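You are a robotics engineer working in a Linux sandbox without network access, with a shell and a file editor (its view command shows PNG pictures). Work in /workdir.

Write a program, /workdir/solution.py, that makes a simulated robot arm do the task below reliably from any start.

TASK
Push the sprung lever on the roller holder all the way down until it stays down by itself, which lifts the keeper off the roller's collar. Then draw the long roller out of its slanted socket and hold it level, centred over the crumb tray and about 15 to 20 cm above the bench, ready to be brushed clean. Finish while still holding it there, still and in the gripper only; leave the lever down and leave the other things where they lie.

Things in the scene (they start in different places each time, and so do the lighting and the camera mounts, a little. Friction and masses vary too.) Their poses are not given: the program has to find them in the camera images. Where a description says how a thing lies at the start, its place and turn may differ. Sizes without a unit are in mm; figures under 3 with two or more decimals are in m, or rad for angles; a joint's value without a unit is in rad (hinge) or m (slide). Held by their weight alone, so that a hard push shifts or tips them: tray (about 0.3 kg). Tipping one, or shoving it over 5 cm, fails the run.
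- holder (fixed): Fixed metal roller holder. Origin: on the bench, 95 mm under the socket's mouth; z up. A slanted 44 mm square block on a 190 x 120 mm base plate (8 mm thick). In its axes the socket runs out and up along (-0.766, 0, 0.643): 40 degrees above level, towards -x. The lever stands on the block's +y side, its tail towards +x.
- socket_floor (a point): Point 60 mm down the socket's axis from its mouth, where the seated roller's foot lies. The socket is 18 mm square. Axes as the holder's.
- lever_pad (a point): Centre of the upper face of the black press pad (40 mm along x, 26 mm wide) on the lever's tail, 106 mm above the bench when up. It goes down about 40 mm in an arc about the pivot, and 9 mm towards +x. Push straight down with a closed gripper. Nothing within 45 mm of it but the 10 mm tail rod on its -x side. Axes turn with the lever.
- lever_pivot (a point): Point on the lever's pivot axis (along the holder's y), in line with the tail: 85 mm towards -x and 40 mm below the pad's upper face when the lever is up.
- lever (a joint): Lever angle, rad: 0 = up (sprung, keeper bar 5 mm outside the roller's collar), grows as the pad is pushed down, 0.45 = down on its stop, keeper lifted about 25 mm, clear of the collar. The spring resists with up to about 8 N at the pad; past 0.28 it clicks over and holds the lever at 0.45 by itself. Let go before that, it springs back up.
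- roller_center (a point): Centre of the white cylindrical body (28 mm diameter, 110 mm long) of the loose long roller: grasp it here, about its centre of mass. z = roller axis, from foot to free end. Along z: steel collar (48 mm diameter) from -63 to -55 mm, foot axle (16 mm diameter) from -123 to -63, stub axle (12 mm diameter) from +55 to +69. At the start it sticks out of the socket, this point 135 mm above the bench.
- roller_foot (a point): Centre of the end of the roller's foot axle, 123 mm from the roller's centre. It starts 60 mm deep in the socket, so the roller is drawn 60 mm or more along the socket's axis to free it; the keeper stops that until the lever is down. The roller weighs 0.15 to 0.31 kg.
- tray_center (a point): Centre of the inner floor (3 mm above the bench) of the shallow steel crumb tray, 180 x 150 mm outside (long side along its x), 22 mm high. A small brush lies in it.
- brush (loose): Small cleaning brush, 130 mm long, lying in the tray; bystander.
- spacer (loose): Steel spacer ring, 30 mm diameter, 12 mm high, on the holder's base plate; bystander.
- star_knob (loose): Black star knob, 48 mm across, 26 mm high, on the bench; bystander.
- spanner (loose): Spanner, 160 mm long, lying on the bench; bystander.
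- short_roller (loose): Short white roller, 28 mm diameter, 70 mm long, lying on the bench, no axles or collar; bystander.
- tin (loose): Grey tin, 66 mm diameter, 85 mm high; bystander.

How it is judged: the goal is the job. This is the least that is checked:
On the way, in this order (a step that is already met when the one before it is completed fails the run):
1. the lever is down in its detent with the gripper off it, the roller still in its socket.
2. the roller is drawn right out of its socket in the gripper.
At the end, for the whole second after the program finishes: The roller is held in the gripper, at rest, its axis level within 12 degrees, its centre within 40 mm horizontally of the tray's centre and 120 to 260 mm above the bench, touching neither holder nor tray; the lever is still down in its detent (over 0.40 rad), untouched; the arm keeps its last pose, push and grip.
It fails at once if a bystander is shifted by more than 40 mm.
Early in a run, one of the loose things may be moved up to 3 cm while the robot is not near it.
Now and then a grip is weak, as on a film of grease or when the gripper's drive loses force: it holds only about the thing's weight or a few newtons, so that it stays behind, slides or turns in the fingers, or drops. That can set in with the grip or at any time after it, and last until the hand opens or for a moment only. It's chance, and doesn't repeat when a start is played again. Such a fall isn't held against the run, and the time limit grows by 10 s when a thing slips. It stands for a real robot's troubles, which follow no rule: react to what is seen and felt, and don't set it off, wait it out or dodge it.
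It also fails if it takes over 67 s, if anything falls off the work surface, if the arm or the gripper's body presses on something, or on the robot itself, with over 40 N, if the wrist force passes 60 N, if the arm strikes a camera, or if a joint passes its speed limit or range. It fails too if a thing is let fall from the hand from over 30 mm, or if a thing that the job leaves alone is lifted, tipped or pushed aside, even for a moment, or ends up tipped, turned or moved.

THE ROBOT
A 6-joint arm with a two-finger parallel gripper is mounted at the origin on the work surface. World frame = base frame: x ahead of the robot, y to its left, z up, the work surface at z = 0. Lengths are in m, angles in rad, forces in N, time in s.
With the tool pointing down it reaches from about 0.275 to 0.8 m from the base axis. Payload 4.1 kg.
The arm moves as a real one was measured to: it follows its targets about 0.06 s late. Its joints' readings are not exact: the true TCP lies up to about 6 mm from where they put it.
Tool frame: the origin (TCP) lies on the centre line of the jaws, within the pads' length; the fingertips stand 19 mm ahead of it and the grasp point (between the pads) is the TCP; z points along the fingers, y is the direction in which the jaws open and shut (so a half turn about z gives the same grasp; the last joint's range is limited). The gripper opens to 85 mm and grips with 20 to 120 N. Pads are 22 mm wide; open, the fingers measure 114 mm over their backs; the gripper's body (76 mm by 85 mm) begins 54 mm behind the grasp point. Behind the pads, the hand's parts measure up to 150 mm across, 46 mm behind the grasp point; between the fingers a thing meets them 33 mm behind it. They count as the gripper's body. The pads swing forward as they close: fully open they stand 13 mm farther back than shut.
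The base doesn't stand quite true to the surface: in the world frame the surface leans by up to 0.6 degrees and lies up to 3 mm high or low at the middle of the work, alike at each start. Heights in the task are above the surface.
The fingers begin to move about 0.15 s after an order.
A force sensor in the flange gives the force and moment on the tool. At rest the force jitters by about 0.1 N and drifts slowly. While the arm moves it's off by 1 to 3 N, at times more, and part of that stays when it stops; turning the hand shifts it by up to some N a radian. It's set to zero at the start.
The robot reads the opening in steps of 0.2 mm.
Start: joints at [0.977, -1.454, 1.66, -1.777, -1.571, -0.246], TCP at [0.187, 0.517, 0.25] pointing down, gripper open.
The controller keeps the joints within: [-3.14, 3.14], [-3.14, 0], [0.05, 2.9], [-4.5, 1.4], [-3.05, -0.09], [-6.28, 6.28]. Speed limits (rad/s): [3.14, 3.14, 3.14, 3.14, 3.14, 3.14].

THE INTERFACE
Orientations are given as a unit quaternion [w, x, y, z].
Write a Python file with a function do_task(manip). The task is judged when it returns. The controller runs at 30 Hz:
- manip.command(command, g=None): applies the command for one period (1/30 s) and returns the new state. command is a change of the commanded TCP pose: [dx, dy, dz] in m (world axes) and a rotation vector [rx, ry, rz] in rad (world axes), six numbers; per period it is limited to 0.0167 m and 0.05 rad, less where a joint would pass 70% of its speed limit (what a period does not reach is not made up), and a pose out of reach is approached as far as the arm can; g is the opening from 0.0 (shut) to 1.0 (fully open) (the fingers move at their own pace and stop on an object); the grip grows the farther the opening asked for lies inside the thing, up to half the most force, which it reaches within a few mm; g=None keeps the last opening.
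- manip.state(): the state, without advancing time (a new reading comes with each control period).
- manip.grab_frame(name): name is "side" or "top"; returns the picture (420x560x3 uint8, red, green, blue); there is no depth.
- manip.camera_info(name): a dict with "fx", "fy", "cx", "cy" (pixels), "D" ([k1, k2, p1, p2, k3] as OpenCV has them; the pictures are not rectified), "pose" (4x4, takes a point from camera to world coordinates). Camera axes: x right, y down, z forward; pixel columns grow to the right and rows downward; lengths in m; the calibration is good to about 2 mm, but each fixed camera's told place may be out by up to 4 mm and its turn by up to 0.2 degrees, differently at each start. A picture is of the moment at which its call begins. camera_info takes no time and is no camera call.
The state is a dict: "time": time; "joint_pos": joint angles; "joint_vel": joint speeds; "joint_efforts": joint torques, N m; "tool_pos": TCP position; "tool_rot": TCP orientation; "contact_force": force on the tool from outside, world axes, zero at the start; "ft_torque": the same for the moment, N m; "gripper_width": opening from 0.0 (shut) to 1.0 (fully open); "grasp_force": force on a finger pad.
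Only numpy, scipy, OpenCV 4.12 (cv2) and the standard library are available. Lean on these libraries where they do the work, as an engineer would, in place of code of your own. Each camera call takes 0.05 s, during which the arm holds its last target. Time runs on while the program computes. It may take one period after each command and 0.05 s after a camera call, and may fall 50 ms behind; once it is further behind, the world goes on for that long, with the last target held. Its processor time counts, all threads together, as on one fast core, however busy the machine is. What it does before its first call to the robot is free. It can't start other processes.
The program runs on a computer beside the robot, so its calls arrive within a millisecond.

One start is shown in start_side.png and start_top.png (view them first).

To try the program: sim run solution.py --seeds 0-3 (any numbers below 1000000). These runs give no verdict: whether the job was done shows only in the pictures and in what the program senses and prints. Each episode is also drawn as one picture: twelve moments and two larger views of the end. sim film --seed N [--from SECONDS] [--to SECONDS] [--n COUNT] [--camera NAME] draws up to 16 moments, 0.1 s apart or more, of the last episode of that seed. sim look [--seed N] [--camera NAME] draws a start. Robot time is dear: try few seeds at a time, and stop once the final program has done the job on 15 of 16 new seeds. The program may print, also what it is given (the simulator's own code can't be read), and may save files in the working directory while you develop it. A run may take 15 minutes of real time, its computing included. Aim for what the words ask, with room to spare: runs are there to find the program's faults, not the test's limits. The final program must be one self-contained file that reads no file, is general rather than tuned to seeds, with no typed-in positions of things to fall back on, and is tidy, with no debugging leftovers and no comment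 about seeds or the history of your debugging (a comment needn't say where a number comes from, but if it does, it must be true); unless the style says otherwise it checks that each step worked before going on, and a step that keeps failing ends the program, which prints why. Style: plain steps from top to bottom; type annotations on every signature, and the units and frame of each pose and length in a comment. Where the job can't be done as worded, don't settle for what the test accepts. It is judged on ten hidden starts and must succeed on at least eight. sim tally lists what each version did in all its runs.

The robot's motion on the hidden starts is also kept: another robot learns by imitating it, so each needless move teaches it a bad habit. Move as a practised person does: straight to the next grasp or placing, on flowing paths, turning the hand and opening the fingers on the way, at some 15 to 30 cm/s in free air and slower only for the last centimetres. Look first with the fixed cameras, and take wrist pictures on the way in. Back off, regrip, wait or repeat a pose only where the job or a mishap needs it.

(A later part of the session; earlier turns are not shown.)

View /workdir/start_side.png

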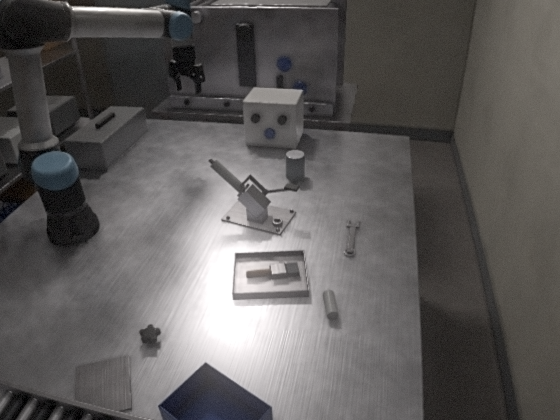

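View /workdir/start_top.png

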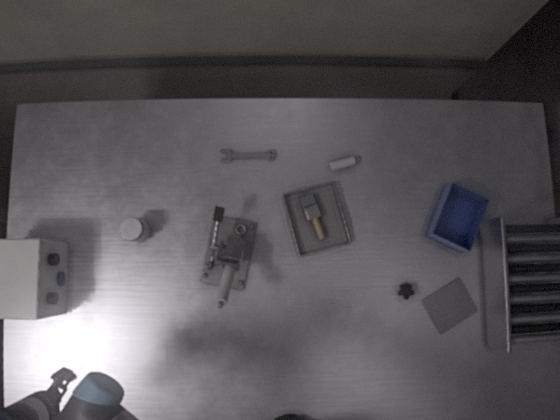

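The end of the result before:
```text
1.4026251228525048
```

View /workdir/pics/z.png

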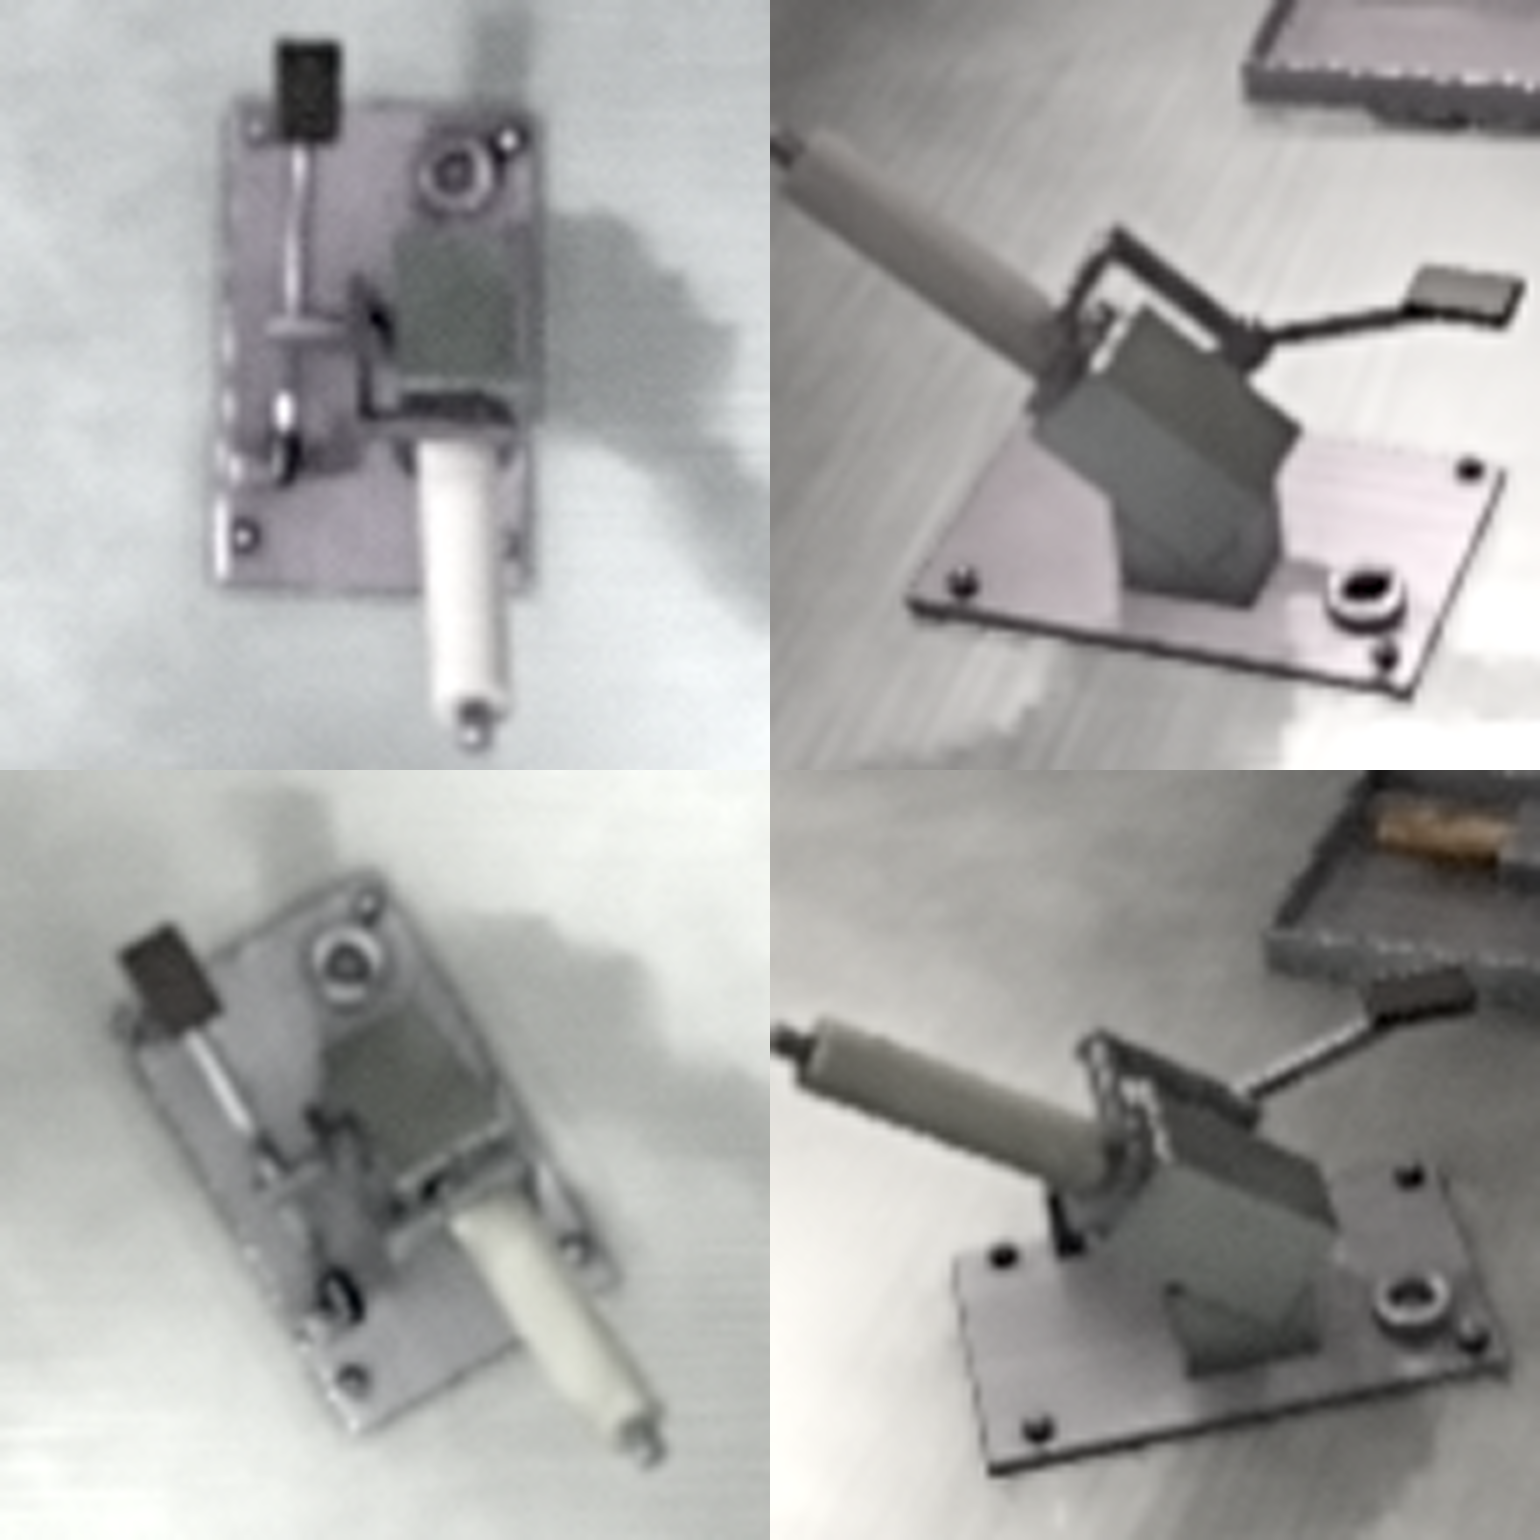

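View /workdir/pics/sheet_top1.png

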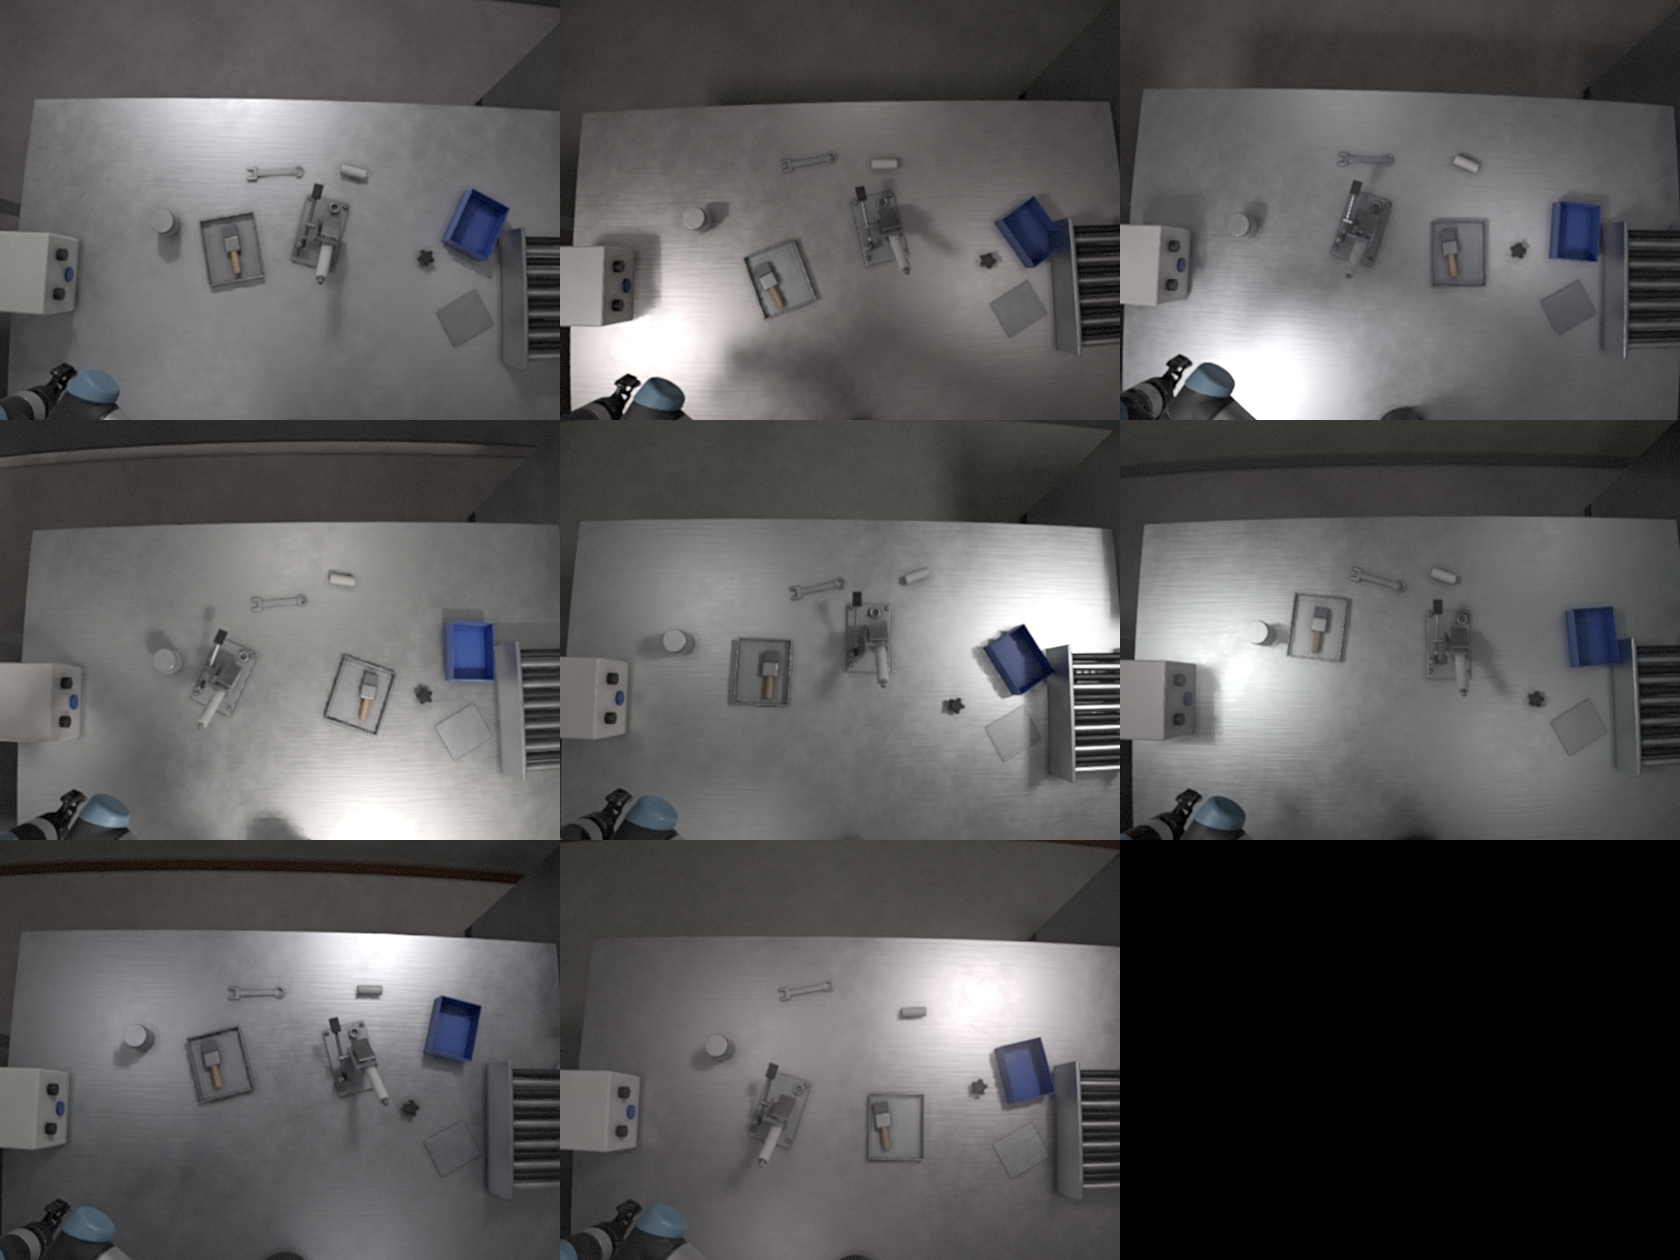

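```bash
cd /workdir; cat > tri.py <<'E'
import pickle,glob,cv2,numpy as np
np.set_printoptions(precision=4,suppress=True)
fs=sorted(glob.glob('data/*.pkl'))
def ray(info,uv):
    K=np.array([[info['fx'],0,info['cx']],[0,info['fy'],info['cy']],[0,0,1]])
    p=cv2.undistortPoints(np.array([[uv]],float),K,info['D'])[0,0]
    return info['pose'][:3,3],info['pose'][:3,:3]@np.r_[p,1]
def run(i,ot,os_,pts,dy):
    d=pickle.load(open(fs[i],'rb'));R={}
    for n,(t,s,z) in pts.items():
        out=[]
        for cam,p,o,dx in(('top',t,ot,0),('side',s,os_,770)):
            if p is None: continue
            uv=((p[0]-dx+.5)/7-.5+o[0]-55,(p[1]-dy+.5)/7-.5+o[1]-55)
            c,v=ray(d[cam+'_info'],uv); out.append(c+v*(z-c[2])/v[2])
        R[n]=np.array(out)
    a=R['pFR'][0]+R['pFL'][0]-R['pBR'][0]-R['pBL'][0]; a[2]=0;a/=np.linalg.norm(a)
    M=np.array([a,[-a[1],a[0],0],[0,0,1]])
    o=R['tip'][0]+a*.766*.132; o[2]=0
    print(o,np.degrees(np.arctan2(a[1],a[0])))
    for n in R: print(n,((R[n]-o)@M.T*1000).round().tolist())
run(4,(318,268),(215,248),dict(pFL=((225,100),(1503,470),.008),pFR=((543,108),(1410,688),.008),pBR=((533,595),(908,597),.008),pBL=((212,588),None,.008),
 pad=((309,90),(1466,287),.106),tip=((474,738),None,.095+.643*.132),end=((472,705),(800,162),.095+.643*.118),spacer=((457,173),(1366,587),.02),bolt=((510,140),(1385,655),.012),bolt2=((245,537),None,.012),bolt3=((258,128),(1468,468),.012),bolt4=((515,545),(962,580),.012),blockTR=((520,382),(1085,385),.112),blockTL=((398,382),(1145,305),.112)),0)
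run(1,(312,270),(210,235),dict(pFL=((112,1018),(1445,1150),.008),pFR=((375,868),(1510,1362),.008),pBR=((622,1280),(990,1465),.008),pBL=((355,1440),(952,1255),.008),
 pad=((171,980),(1420,990),.106),tip=((645,1450),None,.095+.643*.132),end=((630,1420),(812,1050),.095+.643*.118),spacer=((346,965),(1411,1297),.02)),770)
E
python3 tri.py
```

```text
[ 0.4589 -0.0849  0.    ] -2.760349420419519
pFL [[128.0, 81.0, 8.0], [126.0, 76.0, 8.0]]
pFR [[129.0, -45.0, 8.0], [127.0, -41.0, 8.0]]
pBR [[-62.0, -45.0, 8.0], [-61.0, -40.0, 8.0]]
pBL [[-62.0, 80.0, 8.0]]
pad [[122.0, 55.0, 106.0], [122.0, 58.0, 106.0]]
tip [[-101.0, -0.0, 180.0]]
end [[-91.0, -0.0, 171.0], [-89.0, -7.0, 171.0]]
spacer [[101.0, -10.0, 20.0], [101.0, -8.0, 20.0]]
bolt [[115.0, -32.0, 12.0], [115.0, -31.0, 12.0]]
bolt2 [[-42.0, 68.0, 12.0]]
bolt3 [[117.0, 68.0, 12.0], [115.0, 69.0, 12.0]]
bolt4 [[-42.0, -37.0, 12.0], [-44.0, -31.0, 12.0]]
blockTR [[19.0, -23.0, 112.0], [16.0, -30.0, 112.0]]
blockTL [[18.0, 21.0, 112.0], [20.0, 16.0, 112.0]]
[ 0.4643 -0.0669  0.    ] 29.02469715757637
pFL [[126.0, 78.0, 8.0], [131.0, 71.0, 8.0]]
pFR [[125.0, -42.0, 8.0], [124.0, -55.0, 8.0]]
pBR [[-64.0, -43.0, 8.0], [-63.0, -51.0, 8.0]]
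pBL [[-64.0, 79.0, 8.0], [-62.0, 68.0, 8.0]]
pad [[121.0, 55.0, 106.0], [121.0, 43.0, 106.0]]
tip [[-101.0, -0.0, 180.0]]
end [[-91.0, -2.0, 171.0], [-93.0, -16.0, 171.0]]
spacer [[97.0, -11.0, 20.0], [96.0, -23.0, 20.0]]
```

```bash
cd /workdir; cat > vision_part.py <<'E'
"""Press the holder's lever down, draw the long roller and hold it level over the crumb tray.

Lengths are in m, angles in rad, forces in N, times in s. A pose is a 4x4 matrix that takes
points from a thing's own frame to the world (robot base) frame, unless a comment says otherwise.
"""
from dataclasses import dataclass
from itertools import combinations, product
from typing import Any, Callable, Optional, Sequence

import cv2
import numpy as np
from scipy.interpolate import BSpline
from scipy.ndimage import map_coordinates, maximum_filter
from scipy.optimize import minimize
from scipy.spatial.transform import Rotation

cv2.setNumThreads(1)
Array = np.ndarray
X, Y, Z = np.eye(3)

# Holder frame, m. The plate's and the pad's x and y were measured in camera pictures.
SLANT = np.radians(40.0)                                 # socket axis above level
MOUTH = np.array([0.0, 0.0, 0.095])
SOCKET_AXIS = np.array([-np.cos(SLANT), 0.0, np.sin(SLANT)])
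SEAT = MOUTH + 0.063 * SOCKET_AXIS                       # centre of the seated roller
PLATE = np.array([0.032, 0.018, 0.004])                  # centre of the base plate
PAD = np.array([0.121, 0.055, 0.106])                    # upper face of the pad, lever up
PIVOT = PAD - [0.085, 0.0, 0.040]
LEVER_DOWN = 0.45                                        # rad


class Failure(Exception):
    """A step could not be done; the message says why."""


def pose(position: Sequence[float], yaw: float = 0.0, pitch: float = 0.0) -> Array:
    """Pose at a position (m), turned by yaw about z and then by pitch about its own y (rad)."""
    result = np.eye(4)
    result[:3, :3] = cv2.Rodrigues(yaw * Z)[0] @ cv2.Rodrigues(pitch * Y)[0]
    result[:3, 3] = position
    return result


def apply(frame: Array, points: Array) -> Array:
    """Points (m) given in a frame, expressed in that frame's parent."""
    return points @ frame[:3, :3].T + frame[:3, 3]


def unit(vectors: Array) -> Array:
    """Vectors (last axis) scaled to length 1."""
    return vectors / (np.linalg.norm(vectors, axis=-1, keepdims=True) + 1e-12)


# ---------------------------------------------------------------- outlines of the things
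# An outline has one row per sample: point (m), edge direction, the normals of the two faces
# that meet there, and a sideways offset (m) that puts a point of a rod's axis on its silhouette.

def edge(start: Array, end: Array, normals: Sequence[Array], step: float,
         offset: float = 0.0) -> Array:
    """Samples about `step` m apart on a straight edge (m, the thing's frame)."""
    count = max(1, round(float(np.linalg.norm(end - start)) / step))
    return np.array([[*(start + (end - start) * (i + 0.5) / count), *unit(end - start),
                      *normals[0], *normals[1], offset] for i in range(count)])


def box(centre: Sequence[float], size: Sequence[float], step: float) -> Array:
    """Outline of a box (m, the thing's frame)."""
    half, edges = np.diag(size) / 2, []
    for (i, j), a, b in product(combinations(range(3), 2), (-1, 1), (-1, 1)):
        middle, along = centre + a * half[i] + b * half[j], half[3 - i - j]
        edges.append(edge(middle - along, middle + along, unit(np.array([a * half[i], b * half[j]])), step))
    return np.vstack(edges)


def rod(start: Array, end: Array, radius: float, step: float) -> Array:
    """Both silhouette lines of a cylinder (m, the thing's frame)."""
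    return np.vstack([edge(start, end, (Z, -Z), step, side * radius) for side in (-1, 1)])


def ring(x: float, radius: float, count: int, facing: float) -> Array:
    """Rim of a cylinder's end face, at x (m) on the x axis, that looks towards `facing` * x."""
    outward = [np.array([0.0, np.cos(a), np.sin(a)]) for a in np.arange(count) * 2 * np.pi / count]
    return np.array([[*(x * X + radius * n), *np.cross(X, n), *n, *(facing * X), 0.0] for n in outward])


def placed(outline: Array, frame: Array) -> Array:
    """An outline given in a frame, expressed in that frame's parent."""
    directions = (outline[:, 3:12].reshape(-1, 3) @ frame[:3, :3].T).reshape(-1, 9)
    return np.hstack([apply(frame, outline[:, :3]), directions, outline[:, 12:]])


def lever_outline(angle: float) -> Array:
    """Pad and tail rod in the holder's frame, at a lever angle (rad)."""
    tip = PAD - PIVOT
    parts = [box(tip - 0.004 * Z, (0.040, 0.026, 0.008), 0.006),
             rod(0.2 * tip, 0.75 * (tip - 0.008 * Z), 0.005, 0.015)]
    return placed(np.vstack(parts), pose(PIVOT, pitch=angle))


# The roller's frame here: origin at its centre, x along its axis towards the foot.
ROLLER_FREE_END = np.vstack([rod(-0.055 * X, 0.050 * X, 0.014, 0.006), ring(-0.055, 0.014, 12, -1),
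                             rod(-0.069 * X, -0.057 * X, 0.006, 0.006)])
ROLLER = np.vstack([ROLLER_FREE_END, ring(0.055, 0.024, 16, -1), ring(0.063, 0.024, 16, 1),
                    rod(0.066 * X, 0.123 * X, 0.008, 0.006), ring(0.123, 0.008, 8, 1)])
SEATED = pose(SEAT, pitch=SLANT)                         # roller's pose in the holder's frame
HOLDER = np.vstack([box(PLATE, (0.190, 0.120, 0.008), 0.015), lever_outline(0.0),
                    placed(ROLLER_FREE_END, SEATED),
                    placed(box((0.038, 0.0, 0.0), (0.076, 0.044, 0.044), 0.015), pose(MOUTH, pitch=SLANT))])
TRAY = np.vstack([box((0.0, 0.0, 0.011), (0.180, 0.150, 0.022), 0.012)])


# ---------------------------------------------------------------- finding things in pictures

def edge_field(log_image: Array) -> Array:
    """Per pixel: edge strength (0 to 1) times exp(2i * gradient direction), so blind to polarity."""
    gradient = (cv2.Scharr(log_image, cv2.CV_32F, 1, 0) + 1j * cv2.Scharr(log_image, cv2.CV_32F, 0, 1)) / 32
    size = np.abs(gradient) + 1e-6
    return gradient * gradient / (size * (size + 0.04))


class View:
    """One undistorted picture of a fixed camera, with its edges."""

    def __init__(self, picture: Array, info: dict[str, Any]) -> None:
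        lens = np.array([[info["fx"], 0, info["cx"]], [0, info["fy"], info["cy"]], [0, 0, 1]])
        grey = cv2.cvtColor(picture, cv2.COLOR_RGB2GRAY).astype(np.float32)
        self.image = np.log(cv2.undistort(grey, lens, np.asarray(info["D"])) + 10)
        self.field = edge_field(self.image)
        self.eye = np.asarray(info["pose"])[:3, 3]                    # m, world
        self.matrix = lens @ np.linalg.inv(info["pose"])[:3]          # world point to pixel

    def pixels(self, points: Array) -> Array:
        """World points (m) as pixels, column + i * row."""
        p = apply(self.matrix, points)
        return (p[:, 0] + 1j * p[:, 1]) / p[:, 2]

    def visible(self, outline: Array) -> tuple[Array, Array]:
        """Points (m) and directions of those samples of a world outline that face the camera."""
        sight = self.eye - outline[:, :3]
        facing = np.maximum((outline[:, 6:9] * sight).sum(1), (outline[:, 9:12] * sight).sum(1)) > 0
        outline, sight = outline[facing], sight[facing]
        return outline[:, :3] + outline[:, 12:] * unit(np.cross(outline[:, 3:6], sight)), outline[:, 3:6]

    def agreement(self, points: Array, directions: Array) -> float:
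        """How well the picture shows edges along these world samples: 0 by chance, at most 1."""
        at = self.pixels(points)
        along = self.pixels(points + 0.001 * directions) - at
        seen = map_coordinates(self.field, [at.imag, at.real], order=1)
        return float(np.mean(-(seen * np.conj(along / np.abs(along)) ** 2).real))

    def score(self, outline: Array, frame: Array) -> float:
        """Agreement of the picture with an outline at a pose."""
        return self.agreement(*self.visible(placed(outline, frame)))

    def sweep(self, outline: Array, centre: Sequence[float], reach: Sequence[float],
              yaws: Array, count: int) -> list[Array]:
        """Best few (x, y, yaw) of an outline standing within `reach` of `centre` (m, world x and y)."""
        cell, margin = 0.004, 45                                      # m; cells around the area
        nx, ny = (2 * np.asarray(reach) / cell).astype(int) + 1
        x0, y0 = np.asarray(centre) - reach - margin * cell
        layers: dict[int, Array] = {}                                 # edges by height in cm
        scores = np.zeros((len(yaws), ny, nx), np.float32)
        for total, yaw in zip(scores, yaws):
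            points, directions = self.visible(placed(outline, pose((*centre, 0.0), yaw)))
            lying = np.abs(directions[:, 2]) < 0.8
            points, directions = points[lying][::2], directions[lying][::2]
            cells = np.rint((points[:, :2] - centre) / cell).astype(int) + margin
            turns = np.rint(np.arctan2(directions[:, 1], directions[:, 0]) * 12 / np.pi).astype(int) % 12
            for (i, j), turn, level in zip(cells, turns, np.rint(points[:, 2] * 50).astype(int)):
                if level not in layers:
                    plane = np.array([[cell, 0, x0], [0, cell, y0], [0, 0, level / 50], [0, 0, 1]])
                    flat = cv2.warpPerspective(self.image, self.matrix @ plane,
                                               (nx + 2 * margin, ny + 2 * margin),
                                               flags=cv2.INTER_LINEAR | cv2.WARP_INVERSE_MAP)
                    field = edge_field(flat)
                    layers[level] = [cv2.blur(-(field * np.complex64(np.exp(-2j * np.pi * k / 12))).real, (3, 3))
                                     for k in range(12)]
                total += layers[level][turn][j:j + ny, i:i + nx]
            total /= len(points)
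        found = []
        for _ in range(count):
            k, j, i = np.unravel_index(np.argmax(scores), scores.shape)
            found.append(np.array([x0 + (i + margin) * cell, y0 + (j + margin) * cell, yaws[k]]))
            scores[np.cos(yaws - yaws[k]) > 0.95, max(j - 3, 0):j + 4, max(i - 3, 0):i + 4] = -1
        return found


def refine(views: Sequence[View], outline: Array, place: Callable[[Array], Array],
           start: Array, steps: Sequence[float]) -> tuple[float, Array]:
    """Score and parameters of the best fit near `start`; `place` turns parameters into a pose."""
    first = place(start)
    samples = [view.visible(placed(outline, first)) for view in views]
    back = np.linalg.inv(first)

    def misfit(change: Array) -> float:
        shift = place(start + change * steps) @ back
        return -float(np.mean([view.agreement(apply(shift, points), directions @ shift[:3, :3].T)
                               for view, (points, directions) in zip(views, samples)]))

    simplex = np.vstack([np.zeros(len(start)), np.eye(len(start))])
    best = minimize(misfit, simplex[0], method="Nelder-Mead",
                    options={"initial_simplex": simplex, "xatol": 0.1, "fatol": 0.01})
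    return -best.fun, start + best.x * steps


def standing(p: Array) -> Array:
    """Pose of a thing that stands on the bench at (x, y, yaw)."""
    return pose((p[0], p[1], 0.0), p[2])
E
cat > tv.py <<'E'
from vision_part import *
import pickle,glob,time
np.set_printoptions(precision=4,suppress=True)
fs=sorted(glob.glob('data/*.pkl'))
def draw(v,items,c,r=50,s=4):
    im=np.exp(v.image);u=v.pixels(np.array([c]))[0];u0,v0=int(u.real)-r,int(u.imag)-r
    im=cv2.getRectSubPix(im,(2*r,2*r),(u0+r-.5,v0+r-.5));im=(im-im.min())/(im.max()-im.min())*255
    im=cv2.cvtColor(cv2.resize(im,None,fx=s,fy=s,interpolation=cv2.INTER_CUBIC).clip(0,255).astype(np.uint8),cv2.COLOR_GRAY2BGR)
    for o,T in items:
        for p in v.pixels(v.visible(placed(o,T))[0]): cv2.circle(im,(int((p.real-u0+.5)*s),int((p.imag-v0+.5)*s)),1,(0,0,255),-1)
    return im
if __name__=='__main__':
  rows=[];res=[]
  for f in fs:
    d=pickle.load(open(f,'rb'));t=time.process_time()
    top,side=[View(d[n][0],d[n+'_info']) for n in('top','side')];row=[]
    for O,span in((HOLDER,360),(TRAY,180)):
        c=top.sweep(O,(.55,0),(.25,.4),np.radians(np.arange(-span/2,span/2,5)),4)
        r=sorted([refine([top],O,standing,p,(.003,.003,.03)) for p in c],key=lambda a:-a[0])
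        p=r[0][1]
        r2=max([refine([side],O,standing,p+[a,b,0],(.003,.003,.02)) for a,b in((0,0),(0,.008),(0,-.008))],key=lambda a:a[0])
        print(np.array([a[0] for a in r]).round(2),p,round(r2[0],2),r2[1]-p,round(time.process_time()-t,2),end=' | ')
        row+=[draw(top,[(O,standing(p))],[*p[:2],.06]),draw(side,[(O,standing(r2[1]))],[*p[:2],.06])]
        if O is HOLDER: res.append((p,r2[1]))
    print();rows.append(np.hstack(row))
  pickle.dump(res,open('res.pk','wb'))
  for k in range(4):cv2.imwrite(f'pics/fit{k}.png',np.vstack(rows[4*k:4*k+4]))
E
python3 tv.py
```

View /workdir/pics/fit1.png

```text
[0.4  0.4  0.16 0.13] [ 0.4918  0.1126 -0.2876] 0.56 [-0.0046  0.0007  0.023 ] 0.53 | [0.61 0.57 0.56 0.52] [ 0.4944 -0.0974 -0.0176] 0.78 [-0.0033  0.0017 -0.0012] 0.76 | 
[0.32 0.23 0.2  0.16] [ 0.4627 -0.0689  0.5102] 0.45 [ 0.0063 -0.009   0.0162] 0.5 | [0.53 0.53 0.52 0.39] [ 0.5167  0.248  -0.0056] 0.53 [ 0.0124 -0.0096 -0.0261] 0.75 | 
[0.35 0.24 0.15 0.14] [ 0.554   0.1076 -0.3901] 0.5 [-0.0007 -0.002   0.0187] 0.46 | [0.55 0.46 0.41 0.36] [ 0.4795 -0.226  -0.4713] 0.58 [ 0.0023 -0.0107 -0.0025] 0.62 | 
[0.44 0.24 0.21 0.19] [ 0.5078  0.0837 -0.5296] 0.43 [ 0.001  -0.0032  0.0118] 0.45 | [0.64 0.64 0.63 0.4 ] [ 0.5993 -0.2659 -0.1191] 0.52 [ 0.0015 -0.0067  0.0043] 0.62 | 
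[0.32 0.18 0.16 0.16] [ 0.4601 -0.0861 -0.04  ] 0.51 [-0.0007 -0.0002  0.0249] 0.42 | [0.72 0.72 0.7  0.27] [0.5062 0.2727 0.0228] 0.73 [-0.001   0.0134  0.0307] 0.61 | 
[0.38 0.38 0.18 0.17] [ 0.5856 -0.1738  0.1582] 0.47 [-0.0006 -0.0002  0.0058] 0.44 | [0.65 0.62 0.55 0.54] [ 0.5731  0.0229 -0.2132] 0.34 [ 0.0166  0.0076 -0.0377] 0.64 | 
[0.39 0.17 0.16 0.13] [0.4591 0.2055 0.0504] 0.34 [ 0.0078 -0.0003  0.0386] 0.43 | [0.56 0.53 0.53 0.27] [ 0.4537 -0.096   0.0686] 0.62 [ 0.0024 -0.0022 -0.0032] 0.58 | 
[0.37 0.2  0.18 0.18] [0.5646 0.1441 0.1176] 0.44 [ 0.0009 -0.0054  0.0201] 0.41 | [0.71 0.68 0.64 0.41] [ 0.5173 -0.1586 -0.0815] 0.47 [ 0.0031 -0.0126 -0.0107] 0.61 | 
[0.43 0.24 0.23 0.21] [ 0.5499 -0.0687 -0.2138] 0.48 [ 0.0001 -0.0009  0.0124] 0.41 | [0.66 0.62 0.61 0.4 ] [0.5158 0.1777 0.2002] 0.29 [ 0.0044 -0.0041  0.0332] 0.58 | 
[0.35 0.15 0.14 0.13] [ 0.5744 -0.0997  0.2003] 0.53 [-0.0066 -0.0019  0.0357] 0.44 | [0.6  0.57 0.56 0.54] [0.4615 0.2024 0.3167] 0.8 [-0.003   0.0032  0.0267] 0.66 | 
[0.37 0.37 0.21 0.14] [ 0.5369  0.1197 -0.2722] 0.36 [-0.0034  0.009   0.0277] 0.42 | [0.65 0.65 0.55 0.48] [ 0.505  -0.14    0.0221] 0.68 [-0.0013  0.0069  0.0037] 0.58 | 
[0.39 0.27 0.2  0.16] [ 0.4826  0.202  -0.4027] 0.38 [-0.0001  0.0056  0.0209] 0.46 | [0.68 0.68 0.67 0.65] [ 0.4723 -0.1629 -0.3433] 0.44 [ 0.0048 -0.0048  0.0084] 0.64 | 
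[0.36 0.31 0.2  0.19] [ 0.5969 -0.0686  0.0156] 0.47 [-0.0068 -0.0025  0.0093] 0.5 | [0.57 0.53 0.51 0.44] [ 0.523   0.2578 -0.0385] 0.46 [-0.0019 -0.0137  0.016 ] 0.68 | 
[0.32 0.21 0.18 0.15] [ 0.5667 -0.1122 -0.0202] 0.48 [-0.0049  0.0017  0.0271] 0.44 | [0.64 0.64 0.63 0.3 ] [ 0.6506  0.2721 -0.1112] 0.74 [-0.004  -0.0028  0.0132] 0.59 | 
[0.37 0.37 0.25 0.17] [ 0.5808 -0.1975  0.2874] 0.48 [ 0.0026 -0.0059  0.0181] 0.53 | [0.64 0.59 0.53 0.52] [0.5678 0.201  0.2717] 0.42 [ 0.0053 -0.0125 -0.0004] 0.75 | 
[0.42 0.19 0.17 0.14] [ 0.4322  0.2078 -0.282 ] 0.45 [-0.0021 -0.0034 -0.0032] 0.47 | [0.63 0.61 0.6  0.57] [ 0.4161 -0.0938 -0.0099] 0.56 [ 0.0076 -0.0073  0.0057] 0.7 |
```

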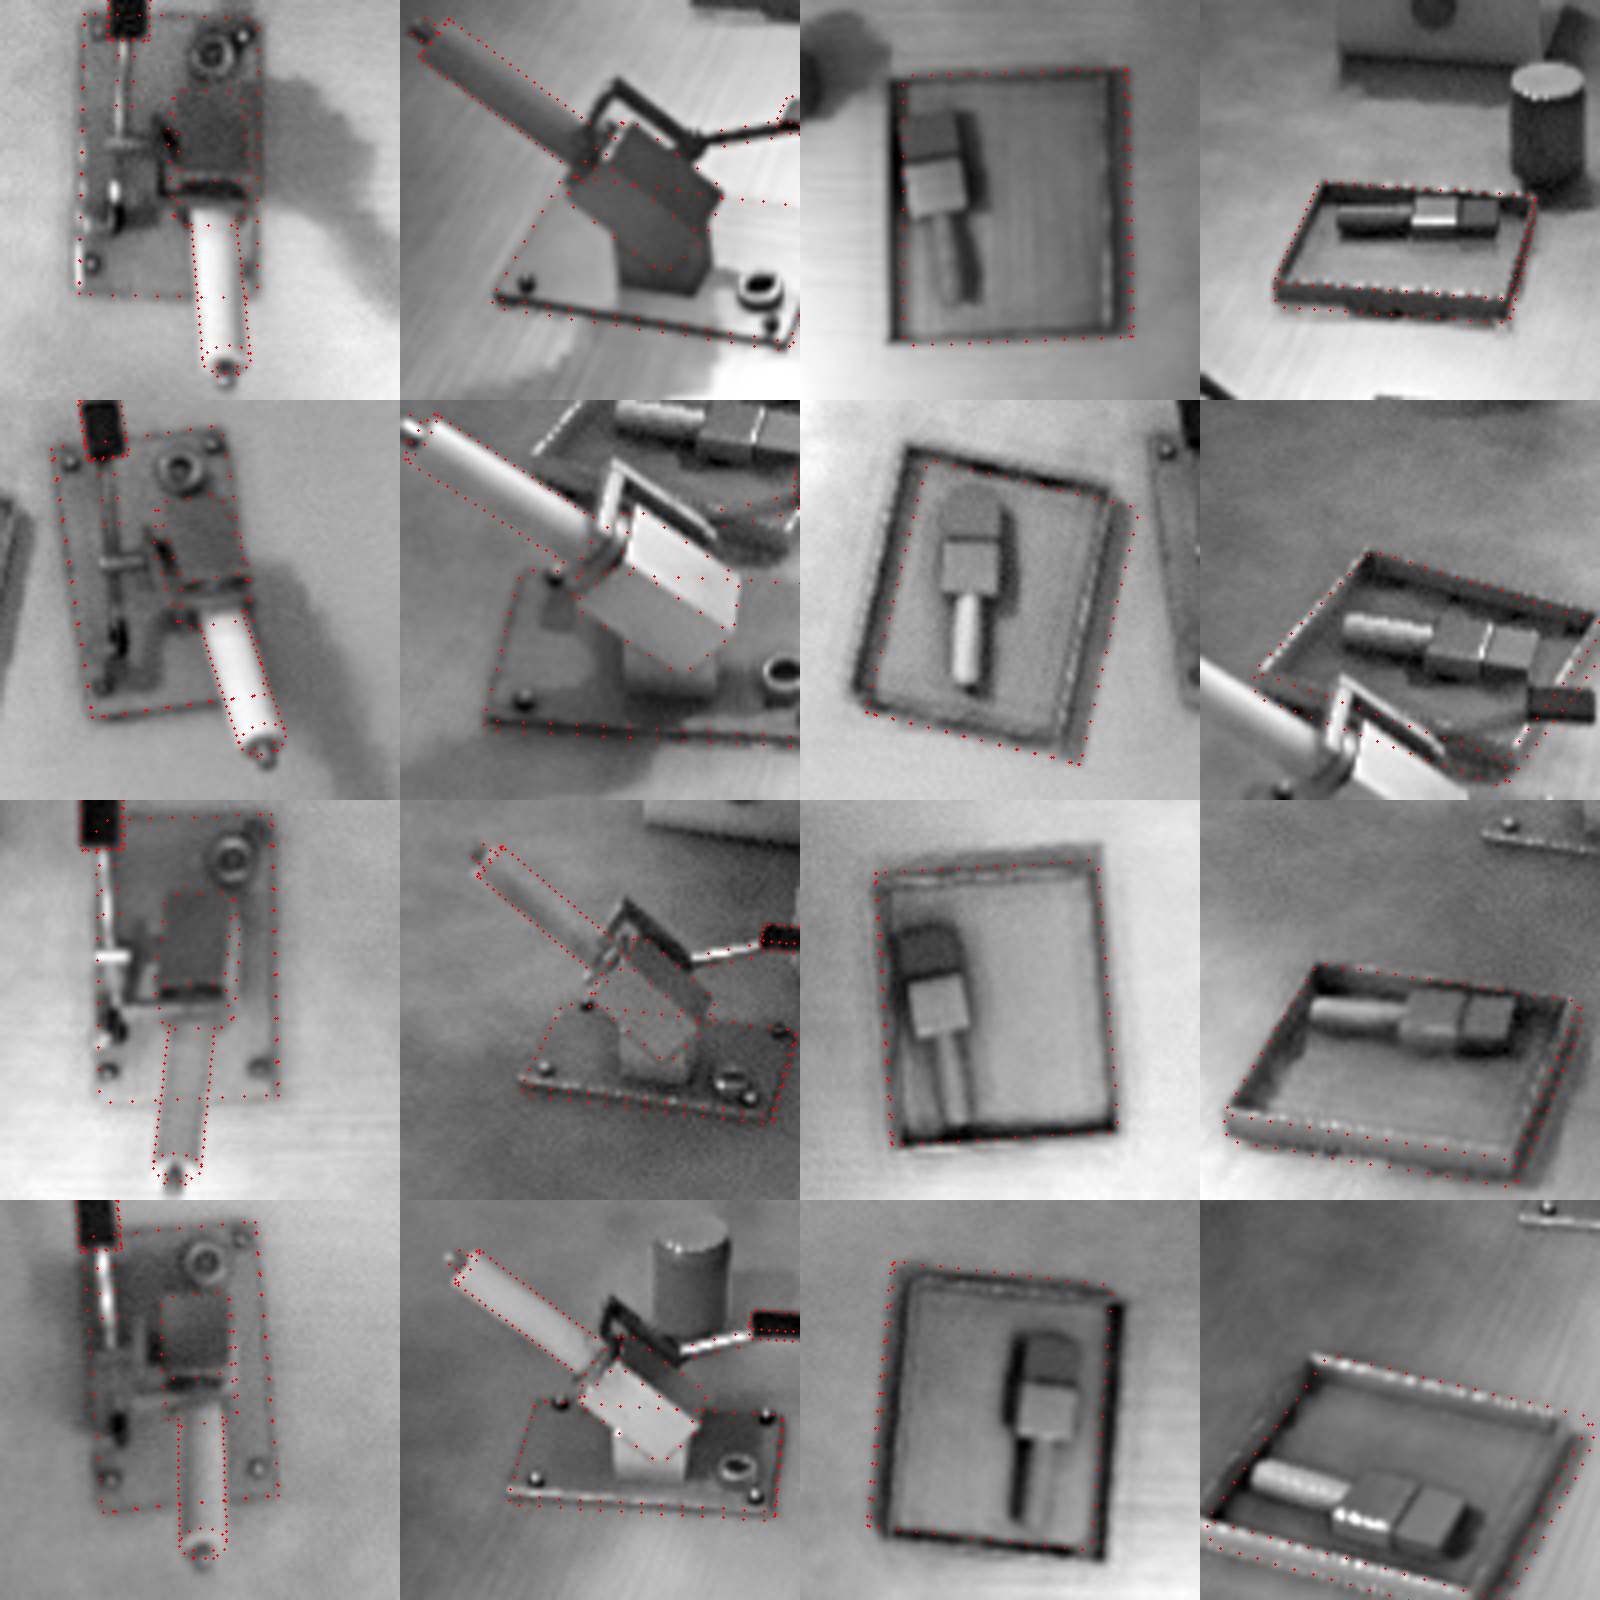

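```bash
cd /workdir; cat > calib.py <<'E'
from tv import *
res=pickle.load(open('res.pk','rb'))
V=[];P=[]
for f,r in zip(fs,res):
    d=pickle.load(open(f,'rb'))
    for n,p in zip(('top','side'),r): V.append(View(np.mean(d[n],0).round().astype(np.uint8),d[n+'_info']));P.append(p)
def model(m):
    px,py,dx,dy,th,bl,sag,dz=m
    return np.vstack([box((px,py,.004),(0.190, 0.120, 0.008), 0.015), box((dx,dy,.106-th/2),(.04,.026,th),.006),
      placed(ROLLER_FREE_END, pose(SEAT+dz*Z,pitch=SLANT-sag)),
      placed(box((bl/2, 0.0, 0.0), (bl, 0.044, 0.044), 0.015), pose(MOUTH, pitch=SLANT))])
m=np.array([.032,.018,.121,.055,.008,.076,0,0]);st=np.array([.001]*6+[.01,.001])
for it in range(12):
    O=model(m);R=[refine([v],O,standing,p,(.002,.002,.01)) for v,p in zip(V,P)];P=[r[1] for r in R]
    print(m*1000,np.mean([r[0] for r in R]).round(3),(np.array(P[1::2])-P[::2]).mean(0),(np.array(P[1::2])-P[::2]).std(0))
    def c(x):
        O=model(m+x*st);return -np.mean([v.score(O,standing(p)) for v,p in zip(V,P)])
    m=m+st*1.3*minimize(c,np.zeros(8),method='Nelder-Mead',options=dict(initial_simplex=np.vstack([np.zeros(8),np.eye(8)]),maxfev=150)).x
E
python3 calib.py
```

```text
[ 32.  18. 121.  55.   8.  76.   0.   0.] 0.415 [-0.0008 -0.0011  0.0194] [0.0037 0.0042 0.0093]
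[ 32.1105  17.6965 122.2289  55.6174   6.3156  74.3247  45.628   -0.0006] 0.43 [-0.     -0.0007  0.0128] [0.004  0.0041 0.0094]
[ 32.1337  17.5377 122.2752  55.9075   6.2584  74.6443  41.3608  -0.6409] 0.431 [ 0.     -0.0003  0.0118] [0.0039 0.004  0.0088]
[ 32.133   17.4987 122.4606  56.0825   6.3966  74.8486  41.6091  -0.845 ] 0.432 [-0.     -0.0001  0.0122] [0.0039 0.0041 0.0082]
[ 32.1402  17.3868 122.5109  56.1846   6.5246  75.0871  42.98    -1.1767] 0.432 [-0.0001  0.0001  0.0109] [0.0039 0.0041 0.008 ]
[ 33.5195  17.368  122.5683  56.2795   6.7248  75.1676  44.8005  -1.333 ] 0.435 [-0.001   0.0006  0.0071] [0.0038 0.004  0.0077]
[ 34.4205  17.1346 122.1308  56.3817   6.6365  75.2128  49.4079  -1.571 ] 0.438 [-0.001   0.0008  0.0053] [0.0039 0.004  0.0071]
[ 34.5596  17.1069 122.1273  56.4714   6.5965  75.5087  56.9273  -1.9727] 0.439 [-0.001   0.001   0.0025] [0.0039 0.004  0.009 ]
[ 34.6452  17.0812 122.0995  56.4849   6.535   75.6056  58.3407  -2.2755] 0.439 [-0.0011  0.0011  0.0015] [0.0039 0.004  0.0092]
[ 34.7148  17.0658 122.0989  56.5103   6.5296  75.7031  58.4393  -2.341 ] 0.439 [-0.0011  0.0011  0.0007] [0.0039 0.004  0.0093]
[ 34.7468  17.0455 122.1079  56.5281   6.526   75.7623  57.5654  -2.4157] 0.439 [-0.0011  0.0012  0.0004] [0.0039 0.004  0.0094]
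[ 34.7634  17.0381 122.1107  56.5319   6.5216  75.7687  57.9545  -2.4818] 0.439 [-0.0011  0.0012  0.0003] [0.0039 0.004  0.0094]
```

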